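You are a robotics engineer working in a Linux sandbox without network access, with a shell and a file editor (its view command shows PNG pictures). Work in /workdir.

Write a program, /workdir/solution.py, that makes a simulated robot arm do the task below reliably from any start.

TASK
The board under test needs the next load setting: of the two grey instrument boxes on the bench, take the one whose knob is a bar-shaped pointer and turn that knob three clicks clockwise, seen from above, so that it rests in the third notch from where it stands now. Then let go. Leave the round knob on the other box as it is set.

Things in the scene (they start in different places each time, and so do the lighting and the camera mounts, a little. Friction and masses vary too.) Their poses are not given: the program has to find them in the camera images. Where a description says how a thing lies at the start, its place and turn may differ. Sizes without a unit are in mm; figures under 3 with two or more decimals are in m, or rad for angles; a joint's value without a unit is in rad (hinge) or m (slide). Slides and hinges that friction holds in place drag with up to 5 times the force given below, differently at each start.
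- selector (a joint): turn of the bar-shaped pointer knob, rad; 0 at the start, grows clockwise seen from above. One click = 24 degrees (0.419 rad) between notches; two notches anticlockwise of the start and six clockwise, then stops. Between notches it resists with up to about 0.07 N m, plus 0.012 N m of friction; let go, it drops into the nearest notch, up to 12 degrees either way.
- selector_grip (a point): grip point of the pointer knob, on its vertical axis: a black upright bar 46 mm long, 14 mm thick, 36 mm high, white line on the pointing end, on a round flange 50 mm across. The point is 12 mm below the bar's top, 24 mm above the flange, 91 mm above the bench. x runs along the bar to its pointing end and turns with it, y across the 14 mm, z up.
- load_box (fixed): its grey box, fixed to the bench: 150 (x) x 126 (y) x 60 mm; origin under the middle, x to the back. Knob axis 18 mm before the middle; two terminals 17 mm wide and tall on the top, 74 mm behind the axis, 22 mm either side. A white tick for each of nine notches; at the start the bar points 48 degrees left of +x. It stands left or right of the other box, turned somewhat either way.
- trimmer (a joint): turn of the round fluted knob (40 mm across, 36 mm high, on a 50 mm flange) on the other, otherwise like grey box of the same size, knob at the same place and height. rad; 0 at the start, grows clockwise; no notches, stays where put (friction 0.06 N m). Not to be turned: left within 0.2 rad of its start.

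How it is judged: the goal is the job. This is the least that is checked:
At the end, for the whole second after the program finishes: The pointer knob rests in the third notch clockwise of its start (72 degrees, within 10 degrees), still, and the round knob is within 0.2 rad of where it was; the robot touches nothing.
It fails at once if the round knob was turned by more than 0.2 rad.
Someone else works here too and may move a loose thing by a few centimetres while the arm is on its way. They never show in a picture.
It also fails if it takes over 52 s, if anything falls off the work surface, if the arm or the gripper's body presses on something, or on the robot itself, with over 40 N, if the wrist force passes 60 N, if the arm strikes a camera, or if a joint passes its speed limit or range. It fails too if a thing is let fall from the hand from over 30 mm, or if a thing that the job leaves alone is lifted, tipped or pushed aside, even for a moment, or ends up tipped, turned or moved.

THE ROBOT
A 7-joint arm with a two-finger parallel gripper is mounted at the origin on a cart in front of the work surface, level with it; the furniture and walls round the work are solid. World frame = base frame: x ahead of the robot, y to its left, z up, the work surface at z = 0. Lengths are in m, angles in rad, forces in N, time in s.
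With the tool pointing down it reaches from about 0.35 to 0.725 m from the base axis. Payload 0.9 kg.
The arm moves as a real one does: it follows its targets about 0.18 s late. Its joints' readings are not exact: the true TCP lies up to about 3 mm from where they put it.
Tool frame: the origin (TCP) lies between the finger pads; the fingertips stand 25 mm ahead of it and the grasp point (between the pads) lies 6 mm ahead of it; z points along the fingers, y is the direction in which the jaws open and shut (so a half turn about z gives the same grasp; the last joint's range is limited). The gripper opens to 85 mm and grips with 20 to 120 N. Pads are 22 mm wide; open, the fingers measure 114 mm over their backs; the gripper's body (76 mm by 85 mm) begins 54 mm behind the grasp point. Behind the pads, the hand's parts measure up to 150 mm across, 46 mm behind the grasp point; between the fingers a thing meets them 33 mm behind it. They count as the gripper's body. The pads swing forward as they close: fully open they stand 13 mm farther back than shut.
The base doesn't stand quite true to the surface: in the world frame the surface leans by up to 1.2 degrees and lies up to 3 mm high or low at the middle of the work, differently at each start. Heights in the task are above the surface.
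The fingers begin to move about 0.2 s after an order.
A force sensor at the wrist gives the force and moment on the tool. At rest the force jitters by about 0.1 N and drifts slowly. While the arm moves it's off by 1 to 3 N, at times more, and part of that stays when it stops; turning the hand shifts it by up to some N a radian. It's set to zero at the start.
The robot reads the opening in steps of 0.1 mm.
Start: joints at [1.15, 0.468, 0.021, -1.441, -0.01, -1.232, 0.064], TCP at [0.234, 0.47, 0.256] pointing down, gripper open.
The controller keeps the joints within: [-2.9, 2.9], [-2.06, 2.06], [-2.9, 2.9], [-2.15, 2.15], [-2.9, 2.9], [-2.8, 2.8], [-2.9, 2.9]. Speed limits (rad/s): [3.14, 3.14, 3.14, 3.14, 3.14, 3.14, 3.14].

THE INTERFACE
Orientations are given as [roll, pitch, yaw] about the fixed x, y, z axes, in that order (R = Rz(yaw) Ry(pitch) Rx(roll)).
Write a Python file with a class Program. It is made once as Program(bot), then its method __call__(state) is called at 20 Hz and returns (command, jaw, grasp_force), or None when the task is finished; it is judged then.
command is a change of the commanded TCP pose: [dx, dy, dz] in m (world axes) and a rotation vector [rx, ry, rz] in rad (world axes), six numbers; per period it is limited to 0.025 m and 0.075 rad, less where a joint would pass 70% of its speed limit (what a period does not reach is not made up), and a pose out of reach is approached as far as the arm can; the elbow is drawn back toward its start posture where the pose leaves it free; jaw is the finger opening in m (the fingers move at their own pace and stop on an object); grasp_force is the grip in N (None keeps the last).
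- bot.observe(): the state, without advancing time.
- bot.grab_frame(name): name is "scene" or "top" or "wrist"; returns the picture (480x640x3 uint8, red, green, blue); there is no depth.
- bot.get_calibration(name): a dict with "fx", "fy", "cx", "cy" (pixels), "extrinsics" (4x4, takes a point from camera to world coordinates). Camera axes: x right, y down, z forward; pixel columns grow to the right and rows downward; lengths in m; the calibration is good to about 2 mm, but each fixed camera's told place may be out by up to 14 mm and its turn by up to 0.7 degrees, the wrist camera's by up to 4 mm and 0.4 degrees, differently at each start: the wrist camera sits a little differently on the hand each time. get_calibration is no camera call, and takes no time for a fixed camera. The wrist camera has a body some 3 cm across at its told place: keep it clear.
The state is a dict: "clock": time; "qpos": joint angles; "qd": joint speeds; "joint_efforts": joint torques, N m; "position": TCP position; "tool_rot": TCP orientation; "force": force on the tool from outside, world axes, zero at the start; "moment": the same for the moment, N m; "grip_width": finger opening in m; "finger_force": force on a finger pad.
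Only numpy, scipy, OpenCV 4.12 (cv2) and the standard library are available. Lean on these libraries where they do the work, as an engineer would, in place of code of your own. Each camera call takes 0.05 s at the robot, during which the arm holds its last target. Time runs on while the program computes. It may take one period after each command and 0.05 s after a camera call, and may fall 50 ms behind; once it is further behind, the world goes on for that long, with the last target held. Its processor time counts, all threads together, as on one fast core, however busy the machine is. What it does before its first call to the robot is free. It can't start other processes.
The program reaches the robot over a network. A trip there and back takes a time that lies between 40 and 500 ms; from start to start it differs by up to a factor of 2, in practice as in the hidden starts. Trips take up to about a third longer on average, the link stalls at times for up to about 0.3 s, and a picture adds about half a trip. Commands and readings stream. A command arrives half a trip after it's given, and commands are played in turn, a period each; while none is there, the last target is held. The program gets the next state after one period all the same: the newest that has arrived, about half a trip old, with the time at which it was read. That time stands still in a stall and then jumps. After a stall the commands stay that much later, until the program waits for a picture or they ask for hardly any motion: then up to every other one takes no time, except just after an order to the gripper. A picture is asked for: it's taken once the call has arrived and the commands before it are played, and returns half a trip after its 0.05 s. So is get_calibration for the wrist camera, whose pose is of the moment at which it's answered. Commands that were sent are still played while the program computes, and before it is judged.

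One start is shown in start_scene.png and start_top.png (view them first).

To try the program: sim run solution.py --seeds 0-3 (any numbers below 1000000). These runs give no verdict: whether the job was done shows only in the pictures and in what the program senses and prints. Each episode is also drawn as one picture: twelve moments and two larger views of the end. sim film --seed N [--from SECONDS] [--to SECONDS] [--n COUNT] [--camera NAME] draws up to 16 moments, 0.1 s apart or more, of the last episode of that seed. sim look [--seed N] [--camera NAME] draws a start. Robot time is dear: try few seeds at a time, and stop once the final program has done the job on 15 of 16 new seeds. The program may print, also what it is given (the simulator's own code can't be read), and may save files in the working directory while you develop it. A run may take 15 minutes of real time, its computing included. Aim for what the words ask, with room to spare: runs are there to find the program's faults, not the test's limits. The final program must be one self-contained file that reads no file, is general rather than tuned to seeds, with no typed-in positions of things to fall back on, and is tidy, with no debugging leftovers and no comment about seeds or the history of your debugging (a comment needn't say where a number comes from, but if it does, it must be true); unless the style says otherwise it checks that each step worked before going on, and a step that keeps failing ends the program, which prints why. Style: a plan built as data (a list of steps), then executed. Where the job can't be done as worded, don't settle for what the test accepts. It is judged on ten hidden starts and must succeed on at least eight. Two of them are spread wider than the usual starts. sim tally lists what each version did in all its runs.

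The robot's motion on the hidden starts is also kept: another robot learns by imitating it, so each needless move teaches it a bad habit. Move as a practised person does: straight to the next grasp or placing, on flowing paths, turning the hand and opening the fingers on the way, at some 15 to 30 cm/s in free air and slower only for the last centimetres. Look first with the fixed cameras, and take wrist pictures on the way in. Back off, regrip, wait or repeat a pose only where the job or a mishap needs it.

View /workdir/start_scene.png

View /workdir/start_top.png

```bash
cd /workdir; ls -la; sim --help; sim run --help; sim look --help; sim film --help; nproc; python3 -c "import cv2,scipy;print(cv2.__version__,scipy.__version__)"
```

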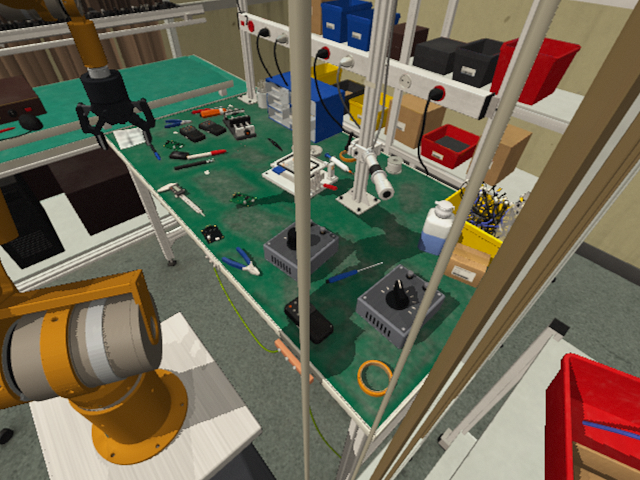

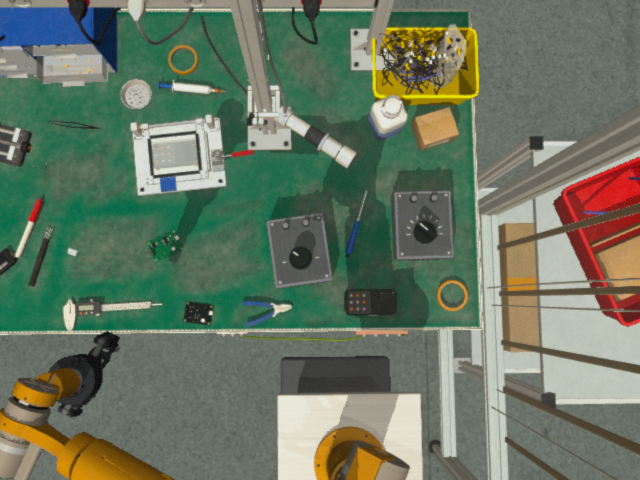

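```text
total 1004
drwxr-xr-x  3 agent agent   4096 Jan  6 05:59 .
drwxr-xr-x 23 root  root    4096 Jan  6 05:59 ..
drwxr-xr-x  2 agent agent   4096 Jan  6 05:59 pics
-rw-r--r--  1 agent agent 529231 Jan  1  1970 start_scene.png
-rw-r--r--  1 agent agent 480833 Jan  1  1970 start_top.png
usage: sim [-h] {run,look,film,tally} ...

positional arguments:
  {run,look,film,tally}

options:
  -h, --help            show this help message and exit
usage: sim run [-h] [--seeds SEEDS] [--film] program

positional arguments:
  program

options:
  -h, --help     show this help message and exit
  --seeds SEEDS
  --film
usage: sim look [-h] [--seed SEED] [--camera CAMERA]

options:
  -h, --help       show this help message and exit
  --seed SEED
  --camera CAMERA
usage: sim film [-h] [--seed SEED] [--from START] [--to STOP] [--n N]
                [--camera CAMERA]

options:
  -h, --help       show this help message and exit
  --seed SEED
  --from START
  --to STOP
  --n N
  --camera CAMERA
4
4.12.0 1.16.1
```

```bash
cd /workdir; cat > probe.py <<'E'
import numpy as np, cv2, pickle, time
class Program:
    def __init__(s, bot):
        s.bot=bot
        st=bot.observe(); print(st)
        d={'st':st}
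        for n in ('top','scene','wrist'):
            d[n]=bot.grab_frame(n); d[n+'_c']=bot.get_calibration(n); print(n,d[n+'_c'],bot.observe()['clock'])
        pickle.dump(d,open('data/p_%d.pkl'%int(time.time()*1000),'wb'))
    def __call__(s,st): return None
E
mkdir -p data; sim run probe.py --seeds 0-1; ls data pics; for s in 2 3; do sim look --seed $s --camera top; done
```

```text
seed 0: ran (2.59 s)
  peaks (forces smoothed over 0.04 s; joint_speed as a share of its limit): {'wrist_N': 0.06, 'joint_speed': 0.0}
  printed:
    {'clock': 0.0, 'qpos': array([ 1.15040102,  0.46904876,  0.02056406, -1.44210957, -0.00968666,
           -1.23199788,  0.06440384]), 'qd': array([-0.00107881, -0.00043809, -0.00066943, -0.00039515,  0.0003221 ,
            0.00218534,  0.00022947]), 'joint_efforts': array([-1.01613070e-01, -2.78528719e+01, -9.74965588e-01,  8.16424803e+00,
           -4.89248685e-01, -3.06633273e-02,  2.64706964e-02]), 'position': array([0.23417995, 0.46952949, 0.25567871]), 'tool_rot': array([-3.14152248e+00,  1.47048463e-03,  1.10807692e+00]), 'force': array([0., 0., 0.]), 'moment': array([-0.00382859, -0.00247647, -0.00575881]), 'finger_force': 0.0, 'grip_width': 0.08541}
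    top {'fx': 621.7153779926048, 'fy': 621.7153779926048, 'cx': 316.2947286046391, 'cy': 235.34360069721782, 'extrinsics': array([[-0.00304191, -0.99264376,  0.12103348,  0.35497872],
           [-0.99994751,  0.00420354,  0.00934345,  0.08762027],
           [-0.00978348, -0.12099871, -0.99260445,  1.39247037],
           [ 0.        ,  0.        ,  0.        ,  1.        ]])} 0.25
    scene {'fx': 343.53892854088963, 'fy': 343.53892854088963, 'cx': 313.0170486795508, 'cy': 235.85264578442172, 'extrinsics': array([[ 0.74504455, -0.47737227,  0.4658587 ,  0.09380896],
           [-0.66589559, -0.4918815 ,  0.56092393, -0.40101692],
           [-0.03862225, -0.72812657, -0.68435372,  0.65921091],
           [ 0.        ,  0.        ,  0.        ,  1.        ]])} 0.625
    wrist {'fx': 352.95395003213696, 'fy': 352.95395003213696, 'cx': 316.42741596427373, 'cy': 242.15176256800098, 'extrinsics': array([[ 8.94761069e-01, -4.31003657e-01, -1.16783894e-01,
             2.71448738e-01],
           [-4.46544972e-01, -8.63345985e-01, -2.35013401e-01,
             5.25481275e-01],
           [ 4.66729018e-04,  2.62430103e-01, -9.64950892e-01,
             3.72818986e-01],
           [ 0.00000000e+00,  0.00000000e+00,  0.00000000e+00,
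             1.00000000e+00]])} 1.2083
seed 1: ran (2.85 s)
  peaks (forces smoothed over 0.04 s; joint_speed as a share of its limit): {'wrist_N': 0.09, 'joint_speed': 0.0}
  printed:
    {'clock': 0.0, 'qpos': array([ 1.15041383,  0.46905204,  0.0205647 , -1.4420363 , -0.00968078,
           -1.2319992 ,  0.06439905]), 'qd': array([-0.00091371, -0.0001173 ,  0.00138348,  0.00626469,  0.00098716,
            0.00100281,  0.00046299]), 'joint_efforts': array([-3.76730146e-01, -2.12875881e+01, -1.02171764e+00,  1.06391359e+01,
           -4.84644278e-01,  1.44178577e-02,  2.60298326e-02]), 'position': array([0.23418352, 0.46955915, 0.2557004 ]), 'tool_rot': array([-3.14151243e+00,  1.40231950e-03,  1.10809245e+00]), 'force': array([0., 0., 0.]), 'moment': array([ 0.00568285, -0.01300209,  0.0038468 ]), 'finger_force': 0.0, 'grip_width': 0.08541}
    top {'fx': 621.7153779926048, 'fy': 621.7153779926048, 'cx': 316.2947286046391, 'cy': 235.34360069721782, 'extrinsics': array([[-1.89363516e-02, -9.96523349e-01,  8.11334083e-02,
             3.67227994e-01],
           [-9.99820259e-01,  1.87984351e-02, -2.46345466e-03,
             9.69605630e-02],
           [ 9.29708980e-04, -8.11654741e-02, -9.96700206e-01,
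             1.38104711e+00],
           [ 0.00000000e+00,  0.00000000e+00,  0.00000000e+00,
             1.00000000e+00]])} 0.2917
    scene {'fx': 343.53892854088963, 'fy': 343.53892854088963, 'cx': 313.0170486795508, 'cy': 235.85264578442172, 'extrinsics': array([[ 0.74942337, -0.46595865,  0.47036915,  0.12414205],
           [-0.66189598, -0.51001926,  0.54933966, -0.37220592],
           [-0.01607225, -0.72302344, -0.69063651,  0.66345247],
           [ 0.        ,  0.        ,  0.        ,  1.        ]])} 0.7333
    wrist {'fx': 352.95395003213696, 'fy': 352.95395003213696, 'cx': 316.42741596427373, 'cy': 242.15176256800098, 'extrinsics': array([[ 8.94763467e-01, -4.31005988e-01, -1.16756909e-01,
             2.71558261e-01],
           [-4.46540192e-01, -8.63377203e-01, -2.34907776e-01,
             5.25757958e-01],
           [ 4.41404726e-04,  2.62323548e-01, -9.64979876e-01,
             3.72726885e-01],
           [ 0.00000000e+00,  0.00000000e+00,  0.00000000e+00,
             1.00000000e+00]])} 1.425
2 run
data:
p_1799215235419.pkl
p_1799215236077.pkl

pics:
picture: /workdir/pics/look_1.png
picture: /workdir/pics/look_2.png
```

```bash
cd /workdir; cat > probe.py <<'E'
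import numpy as np, cv2, pickle, time
class Program:
    def __init__(s, bot):
        s.bot=bot
        st=bot.observe()
        d={'st':st}
        for n in ('top','scene'):
            d[n]=bot.grab_frame(n); d[n+'_c']=bot.get_calibration(n)
        pickle.dump(d,open('data/p_%d.pkl'%int(time.time()*1000),'wb'))
    def __call__(s,st): return None
E
for s in $(seq 4 13); do sim look --seed $s --camera top; done; ls pics; python3 -c "
import cv2,numpy as np
ims=[cv2.imread('pics/look_%d.png'%i) for i in range(1,13)]
print(ims[0].shape)
cv2.imwrite('m.png',np.vstack([np.hstack(ims[i*3:i*3+3]) for i in range(4)]))"
```

View /workdir/m.png

```text
picture: /workdir/pics/look_3.png
picture: /workdir/pics/look_4.png
picture: /workdir/pics/look_5.png
picture: /workdir/pics/look_6.png
picture: /workdir/pics/look_7.png
picture: /workdir/pics/look_8.png
picture: /workdir/pics/look_9.png
picture: /workdir/pics/look_10.png
picture: /workdir/pics/look_11.png
picture: /workdir/pics/look_12.png
look_1.png
look_10.png
look_11.png
look_12.png
look_2.png
look_3.png
look_4.png
look_5.png
look_6.png
look_7.png
look_8.png
look_9.png
(480, 640, 3)
```

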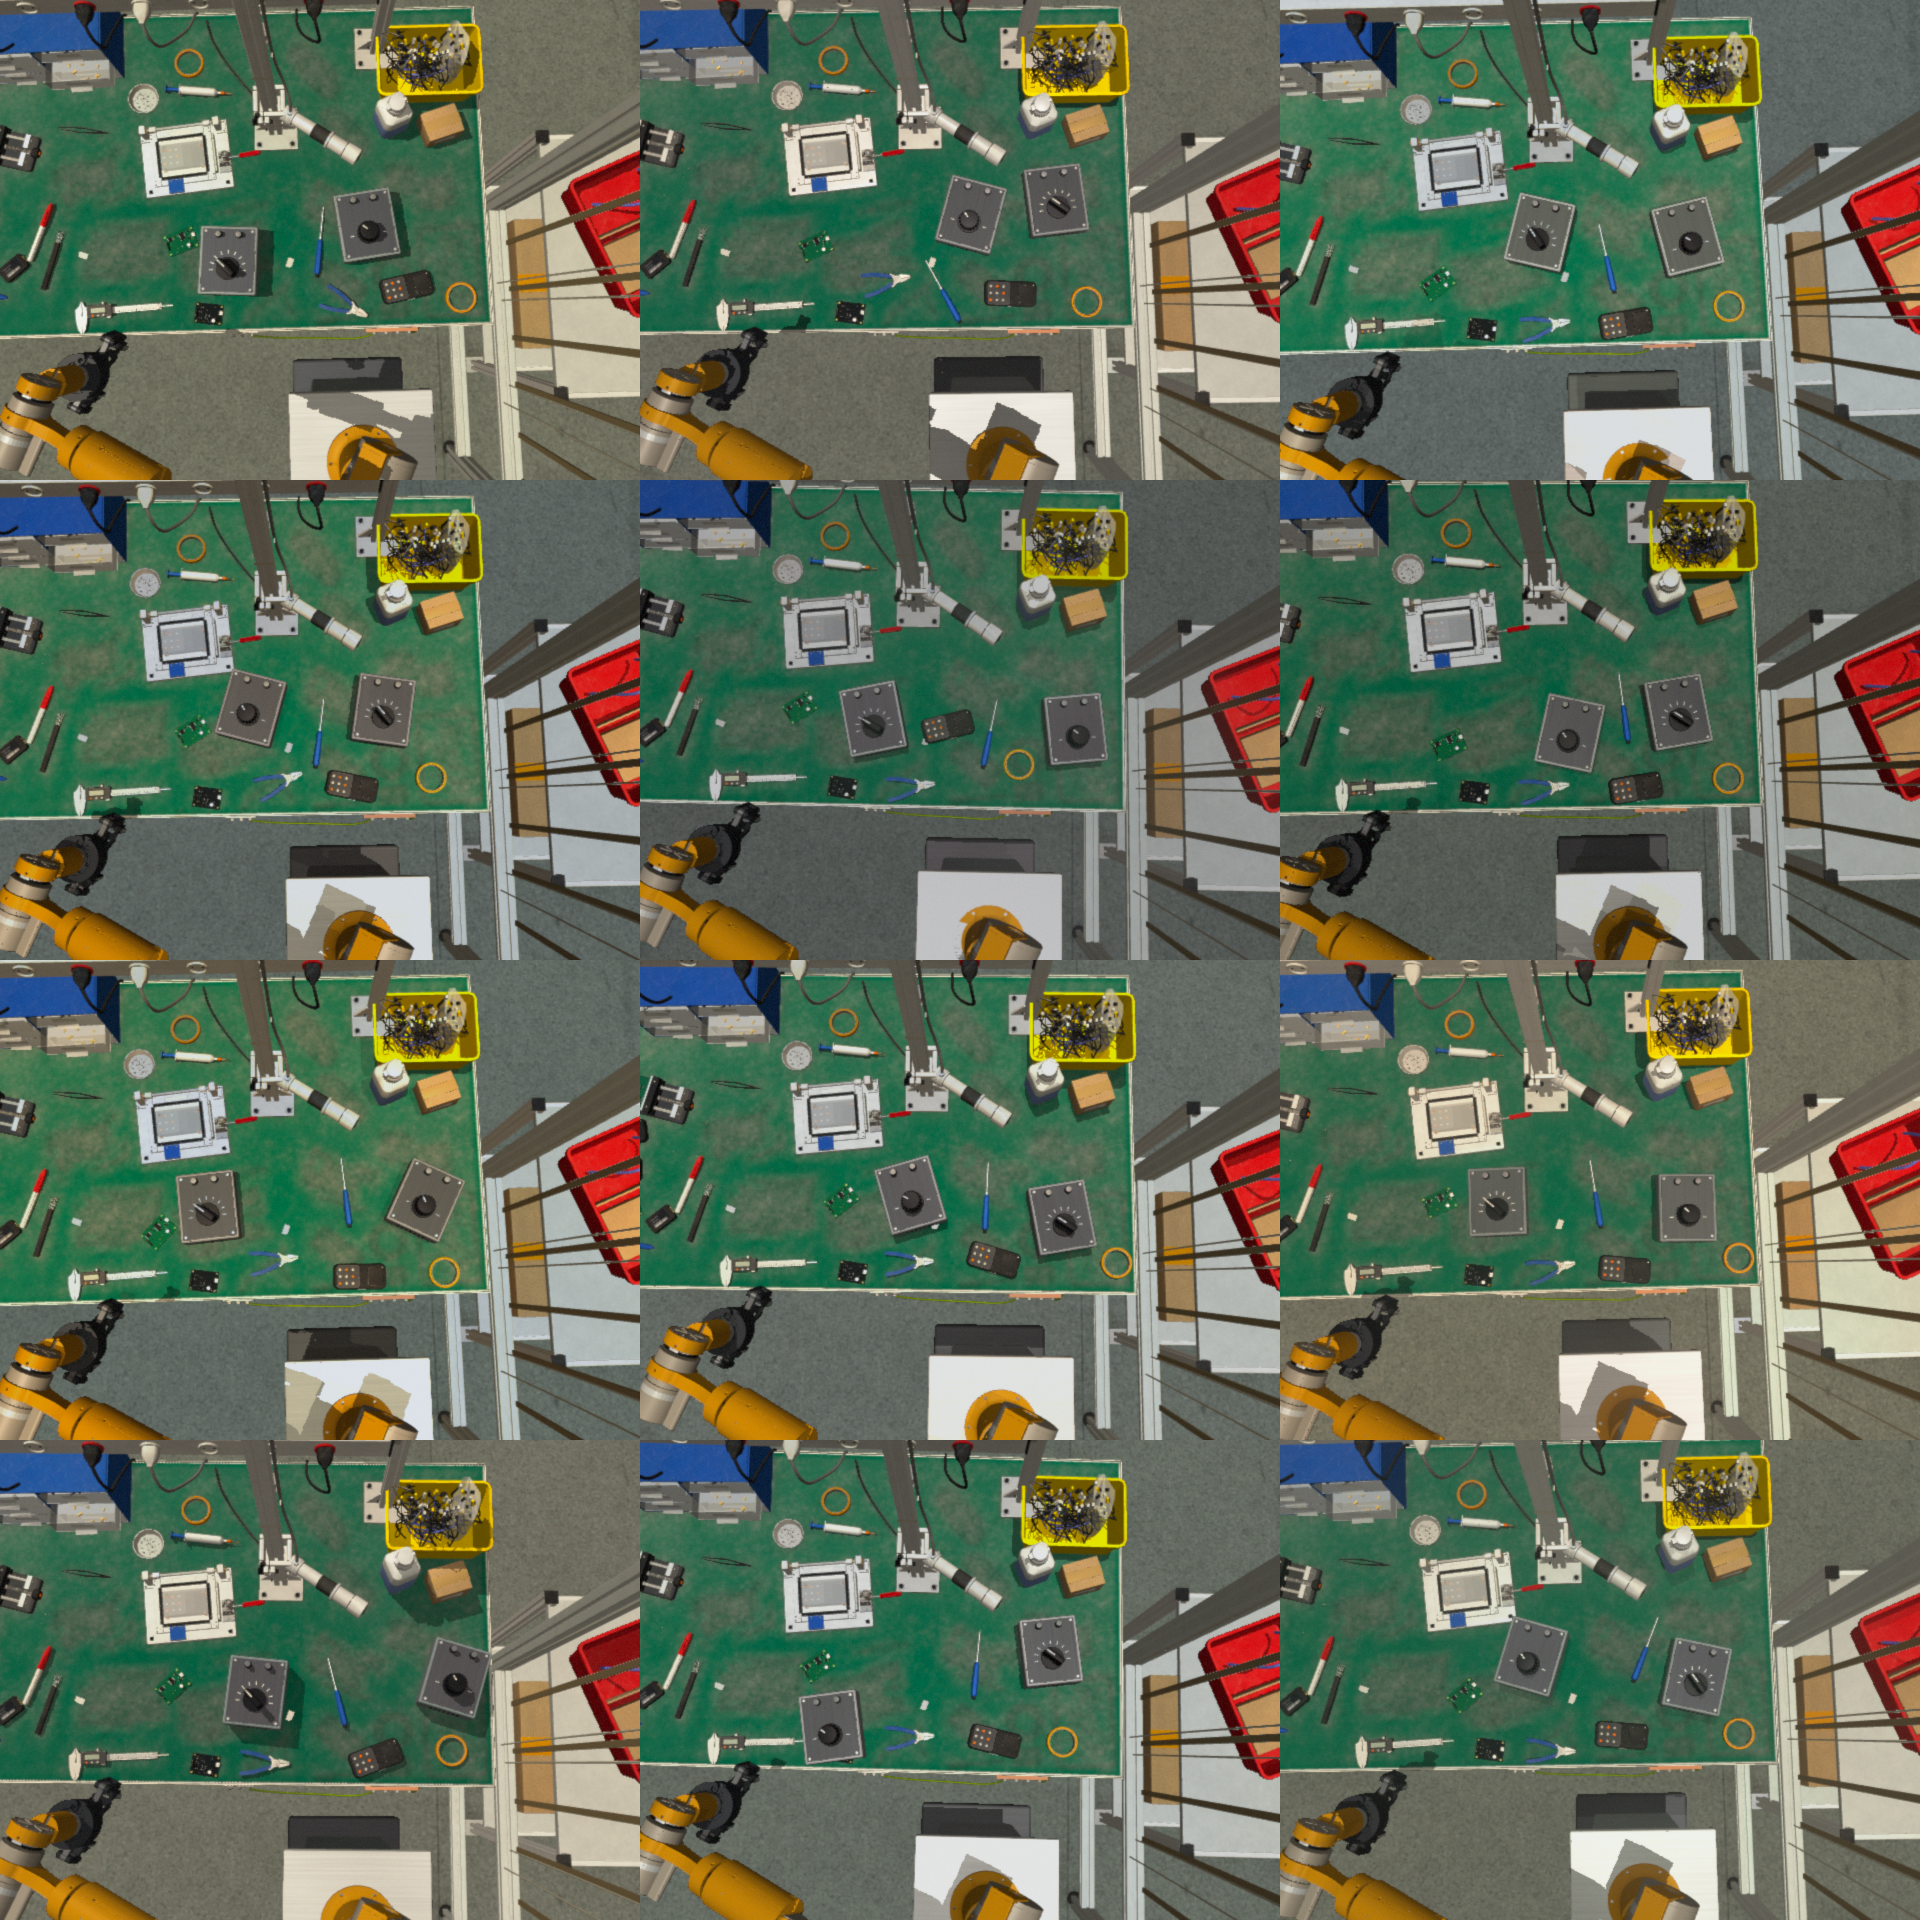

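```bash
cd /workdir; cat > rect.py <<'E'
import cv2,numpy as np,pickle,glob
def proj(c,P):
    T=np.linalg.inv(c['extrinsics']);p=P@T[:3,:3].T+T[:3,3]
    return np.stack([c['fx']*p[...,0]/p[...,2]+c['cx'],c['fy']*p[...,1]/p[...,2]+c['cy']],-1)
def rect(im,c,x0,x1,y0,y1,z,res):
    X,Y=np.meshgrid(np.arange(x1,x0,-res),np.arange(y1,y0,-res),indexing='ij')
    uv=proj(c,np.stack([X,Y,X*0+z],-1)).astype('f4')
    return cv2.remap(im,uv,None,cv2.INTER_CUBIC)
if __name__=='__main__':
  o=[]
  for f in sorted(glob.glob('data/p_*')):
    d=pickle.load(open(f,'rb'))
    o.append(rect(d['top'],d['top_c'],.3,.8,-.35,.4,.06,.0005))
  cv2.imwrite('m.png',np.vstack(o)[...,::-1])
  cv2.imwrite('m2.png',np.hstack([d['wrist'],d['scene']])[...,::-1])
E
python3 rect.py
```

View /workdir/m.png

View /workdir/m2.png

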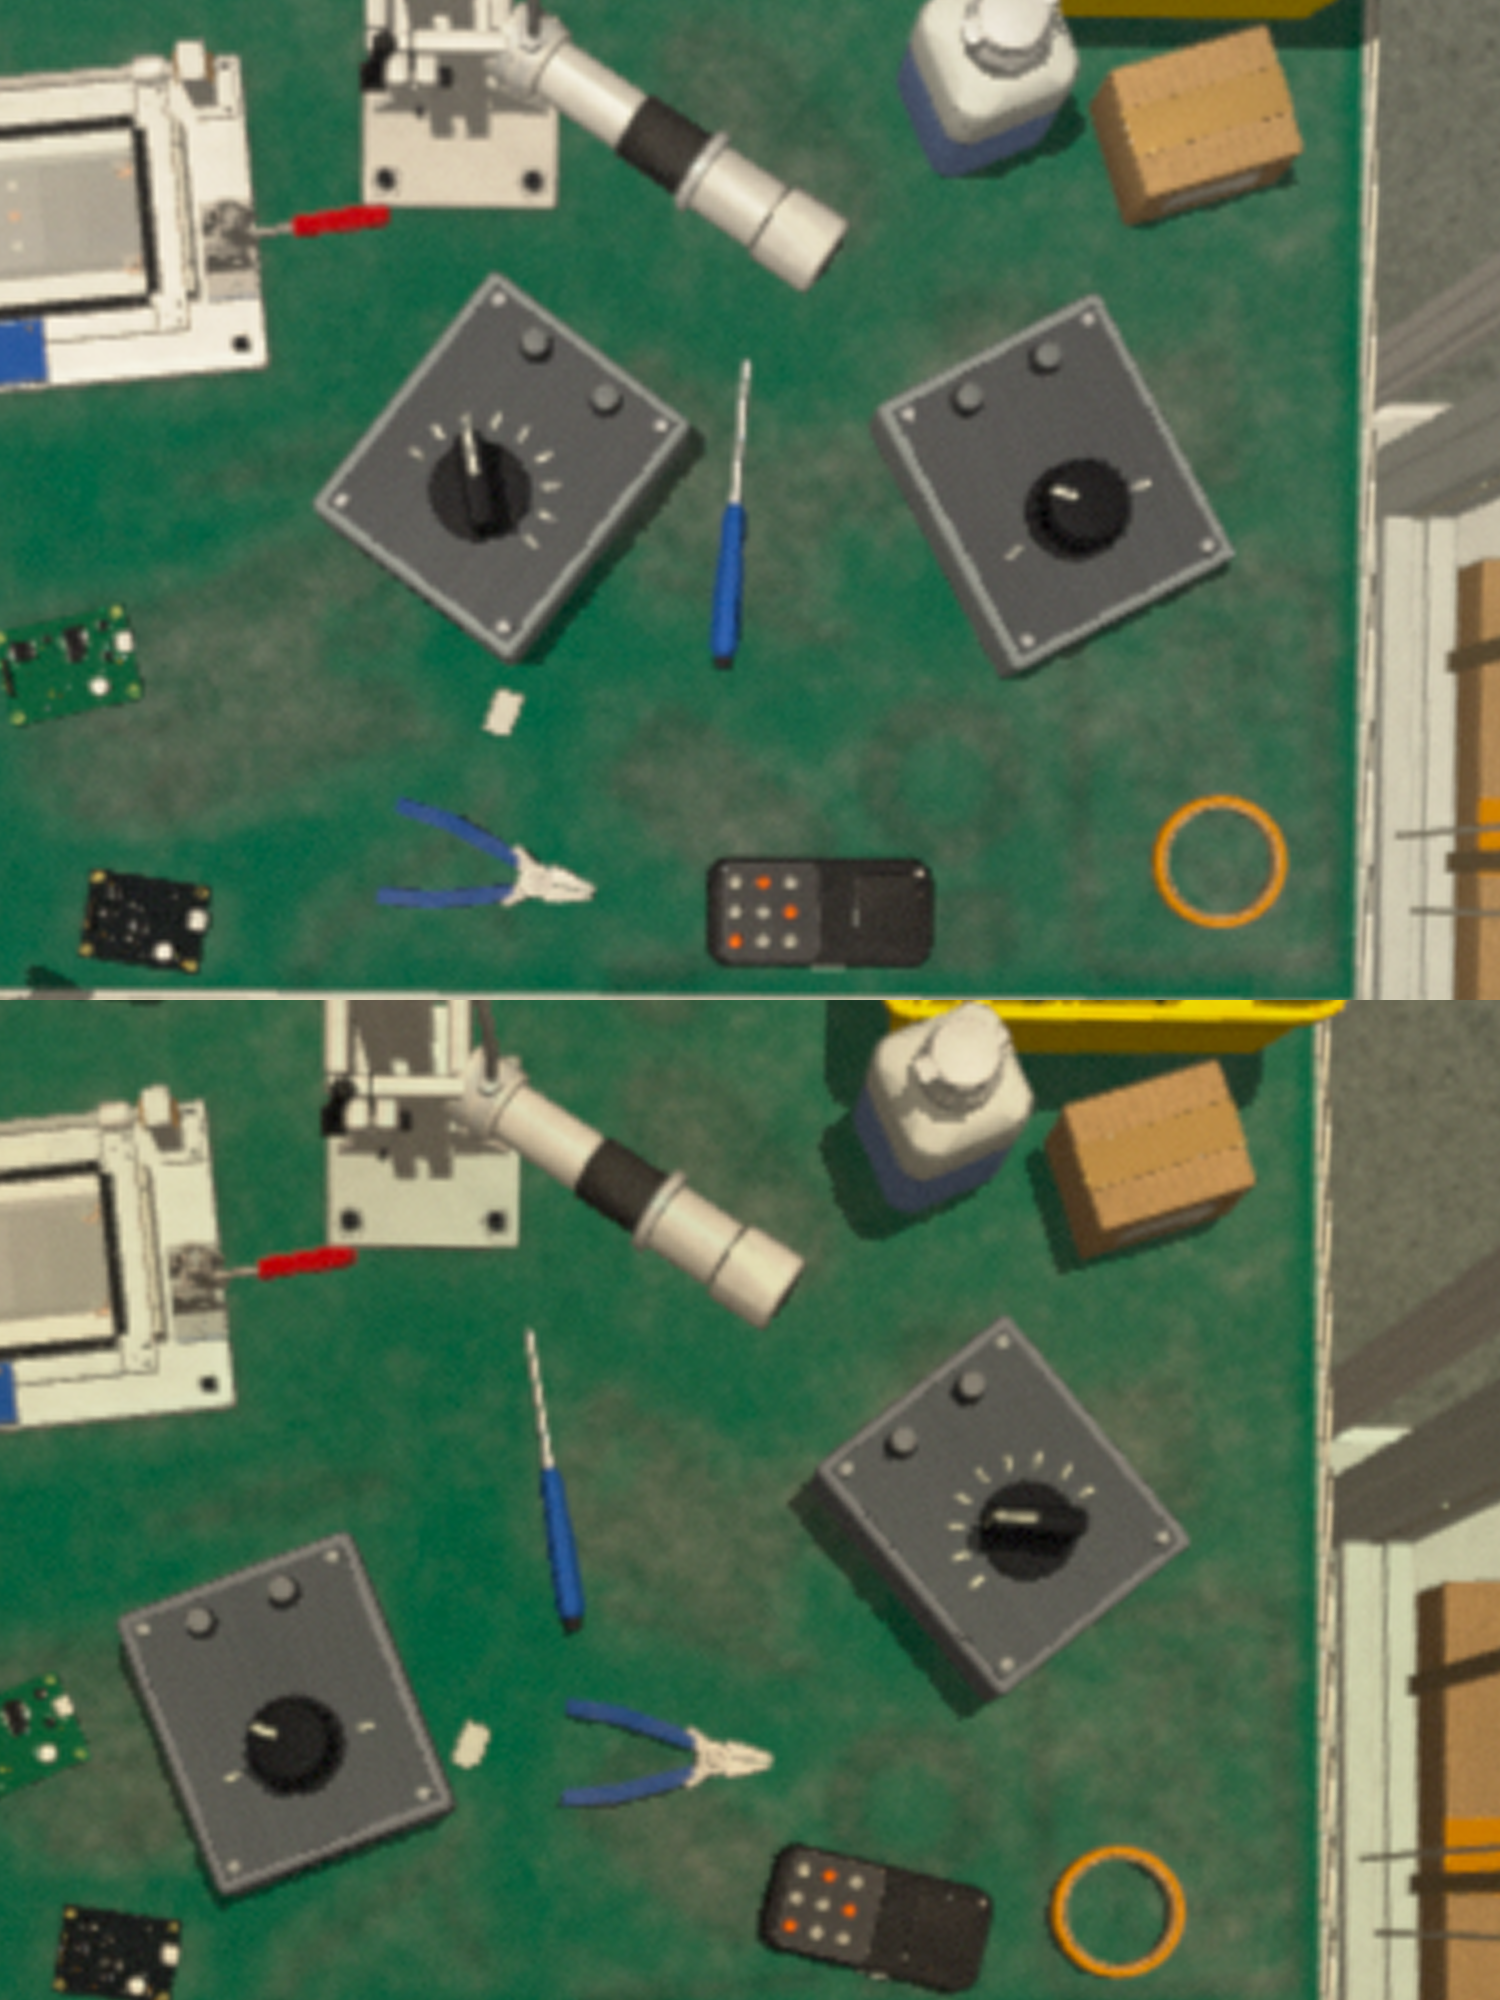

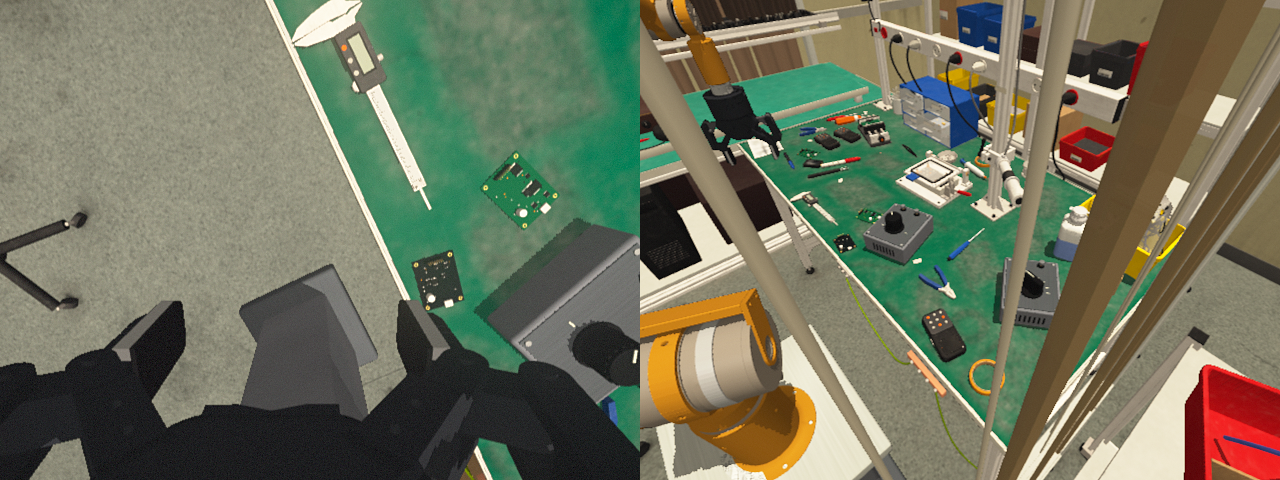

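```bash
cd /workdir; mkdir -p lk; for s in $(seq 0 39); do for c in wrist top; do f=$(sim look --seed $s --camera $c | awk '{print $2}'); mv $f lk/${c}_$s.png; done; done; python3 -c "
import cv2,numpy as np
ims=[cv2.imread('lk/wrist_%d.png'%i)[260:] for i in range(12)]
ims=[(255*(i/255.)**.6).astype('u1') for i in ims]
cv2.imwrite('m.png',np.vstack([np.hstack(ims[i*3:i*3+3]) for i in range(4)]))
import pickle,glob
d=pickle.load(open(sorted(glob.glob('data/p_*'))[1],'rb'))
a=cv2.resize(d['scene'][110:250,300:440],None,fx=6,fy=6,interpolation=cv2.INTER_CUBIC);b=cv2.resize(d['top'][60:200,240:380],None,fx=6,fy=6,interpolation=cv2.INTER_CUBIC)
cv2.imwrite('m2.png',np.hstack([a,b])[...,::-1])
"
```

View /workdir/m.png

View /workdir/m2.png

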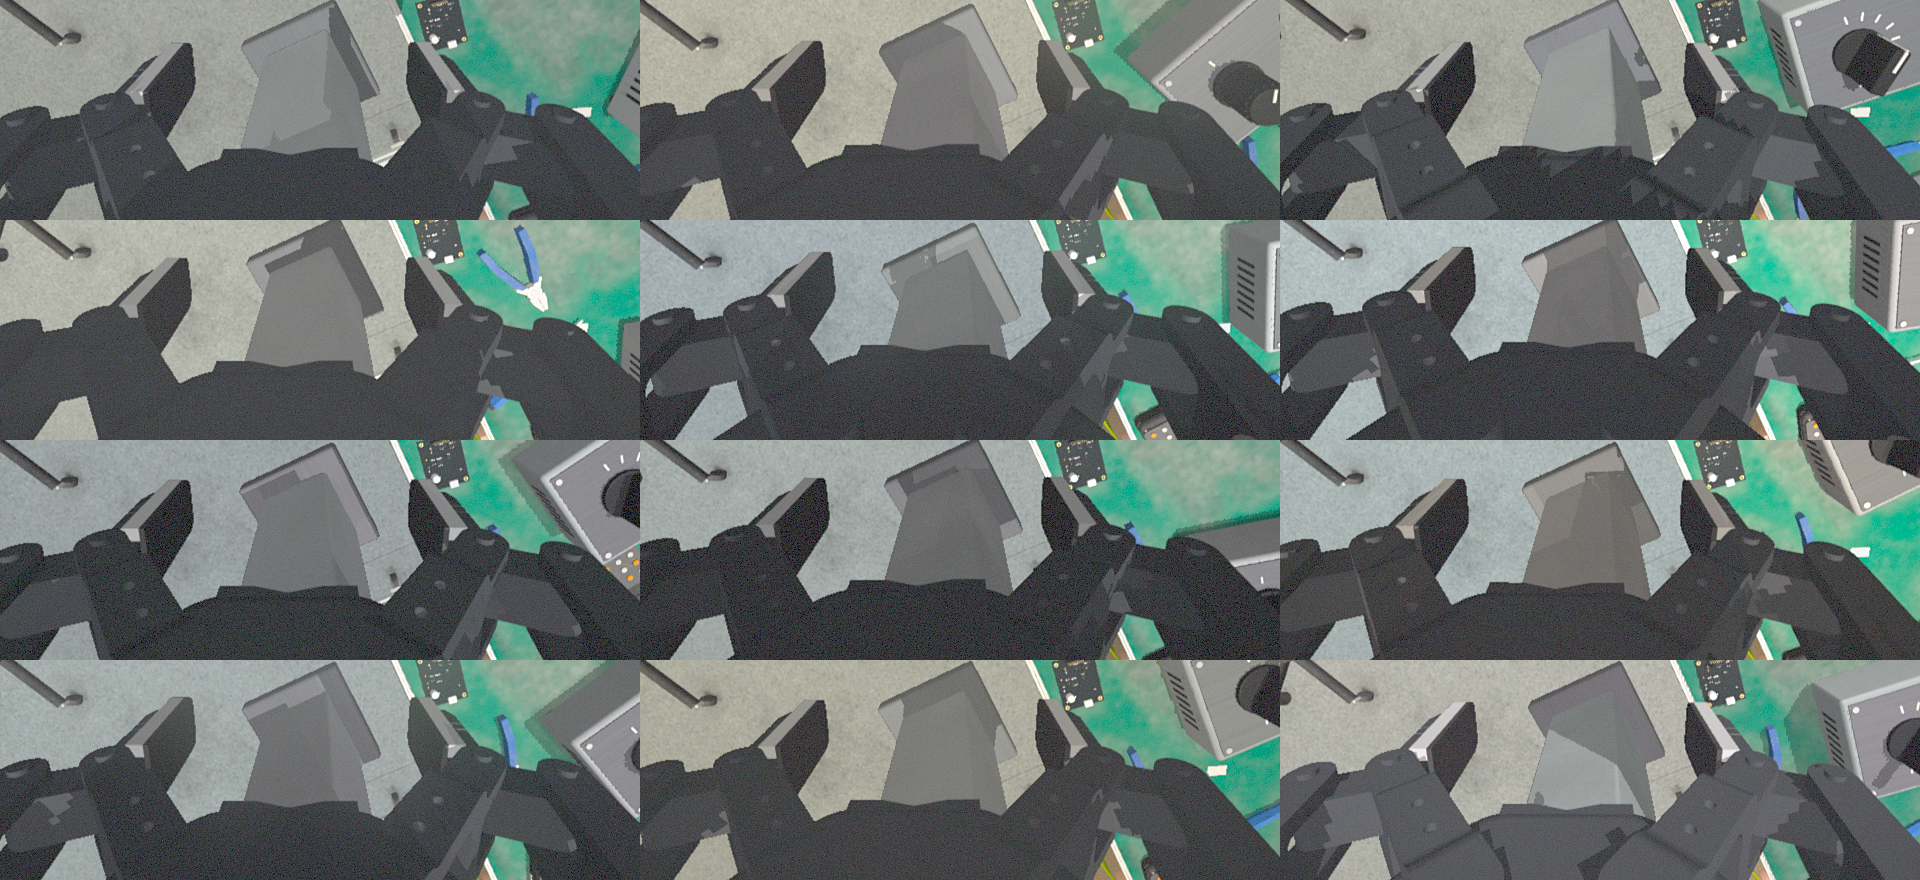

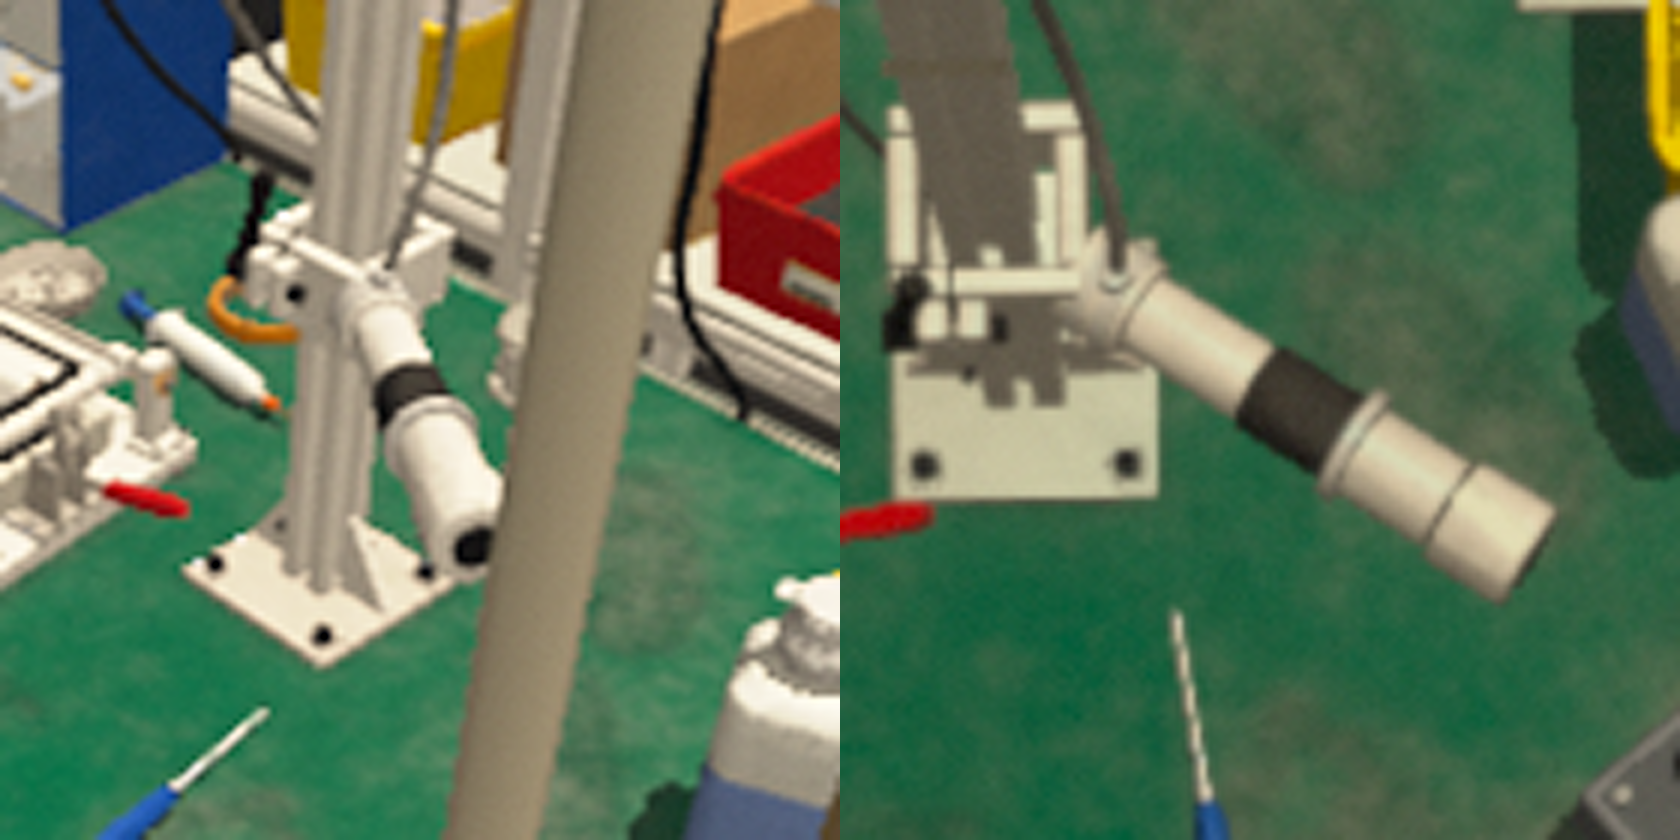

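```bash
cd /workdir; cat > t1.py <<'E'
import cv2,numpy as np,pickle,glob,time
from rect import *
ds=[pickle.load(open(f,'rb')) for f in sorted(glob.glob('data/p_*'))]
d=ds[1]
def P(c): return np.array([[c['fx'],0,c['cx']],[0,c['fy'],c['cy']],[0,0,1]])@np.linalg.inv(c['extrinsics'])[:3]
for a,b in [((472,547),(1530,558)),((380,280),(1115,278)),((322,635),(1127,462))]:
    X=cv2.triangulatePoints(P(d['scene_c']),P(d['top_c']),np.array([300+a[0]/6,110+a[1]/6]),np.array([240+(b[0]-840)/6,60+b[1]/6]));print(X[:3,0]/X[3])
T=d['wrist_c']['extrinsics'];from scipy.spatial.transform import Rotation as R
for d in ds:
  H=np.eye(4);H[:3,:3]=R.from_euler('xyz',d['st']['tool_rot']).as_matrix();H[:3,3]=d['st']['position'];print(np.linalg.inv(H)@d['wrist_c']['extrinsics'])
im=np.hstack([cv2.resize(cv2.imread('lk/wrist_%d.png'%i)[280:440,80:520],None,fx=4,fy=4,interpolation=cv2.INTER_NEAREST) for i in (1,)])
im2=cv2.resize(cv2.imread('lk/wrist_%d.png'%11)[280:440,80:520],None,fx=4,fy=4,interpolation=cv2.INTER_NEAREST)
cv2.imwrite('m.png',np.vstack([im,im2]))
E
python3 t1.py
```

View /workdir/m.png

```text
[0.63041705 0.01102229 0.17424671]
[0.72099743 0.14483899 0.19467836]
[ 0.70837789  0.1500129  -0.00209805]
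[[-1.81534120e-04 -9.65335815e-01 -2.61010980e-01  6.65318337e-02]
 [ 9.99999840e-01 -3.15309522e-04  4.70652552e-04  8.36550559e-03]
 [-5.36637012e-04 -2.61010853e-01  9.65335717e-01 -1.17238827e-01]
 [ 0.00000000e+00  0.00000000e+00  0.00000000e+00  1.00000000e+00]]
[[-1.91657509e-04 -9.65346843e-01 -2.60970183e-01  6.68081994e-02]
 [ 9.99999846e-01 -3.21075418e-04  4.53276541e-04  8.34992549e-03]
 [-5.21360188e-04 -2.60970056e-01  9.65346755e-01 -1.17120960e-01]
 [ 0.00000000e+00  0.00000000e+00  0.00000000e+00  1.00000000e+00]]
```

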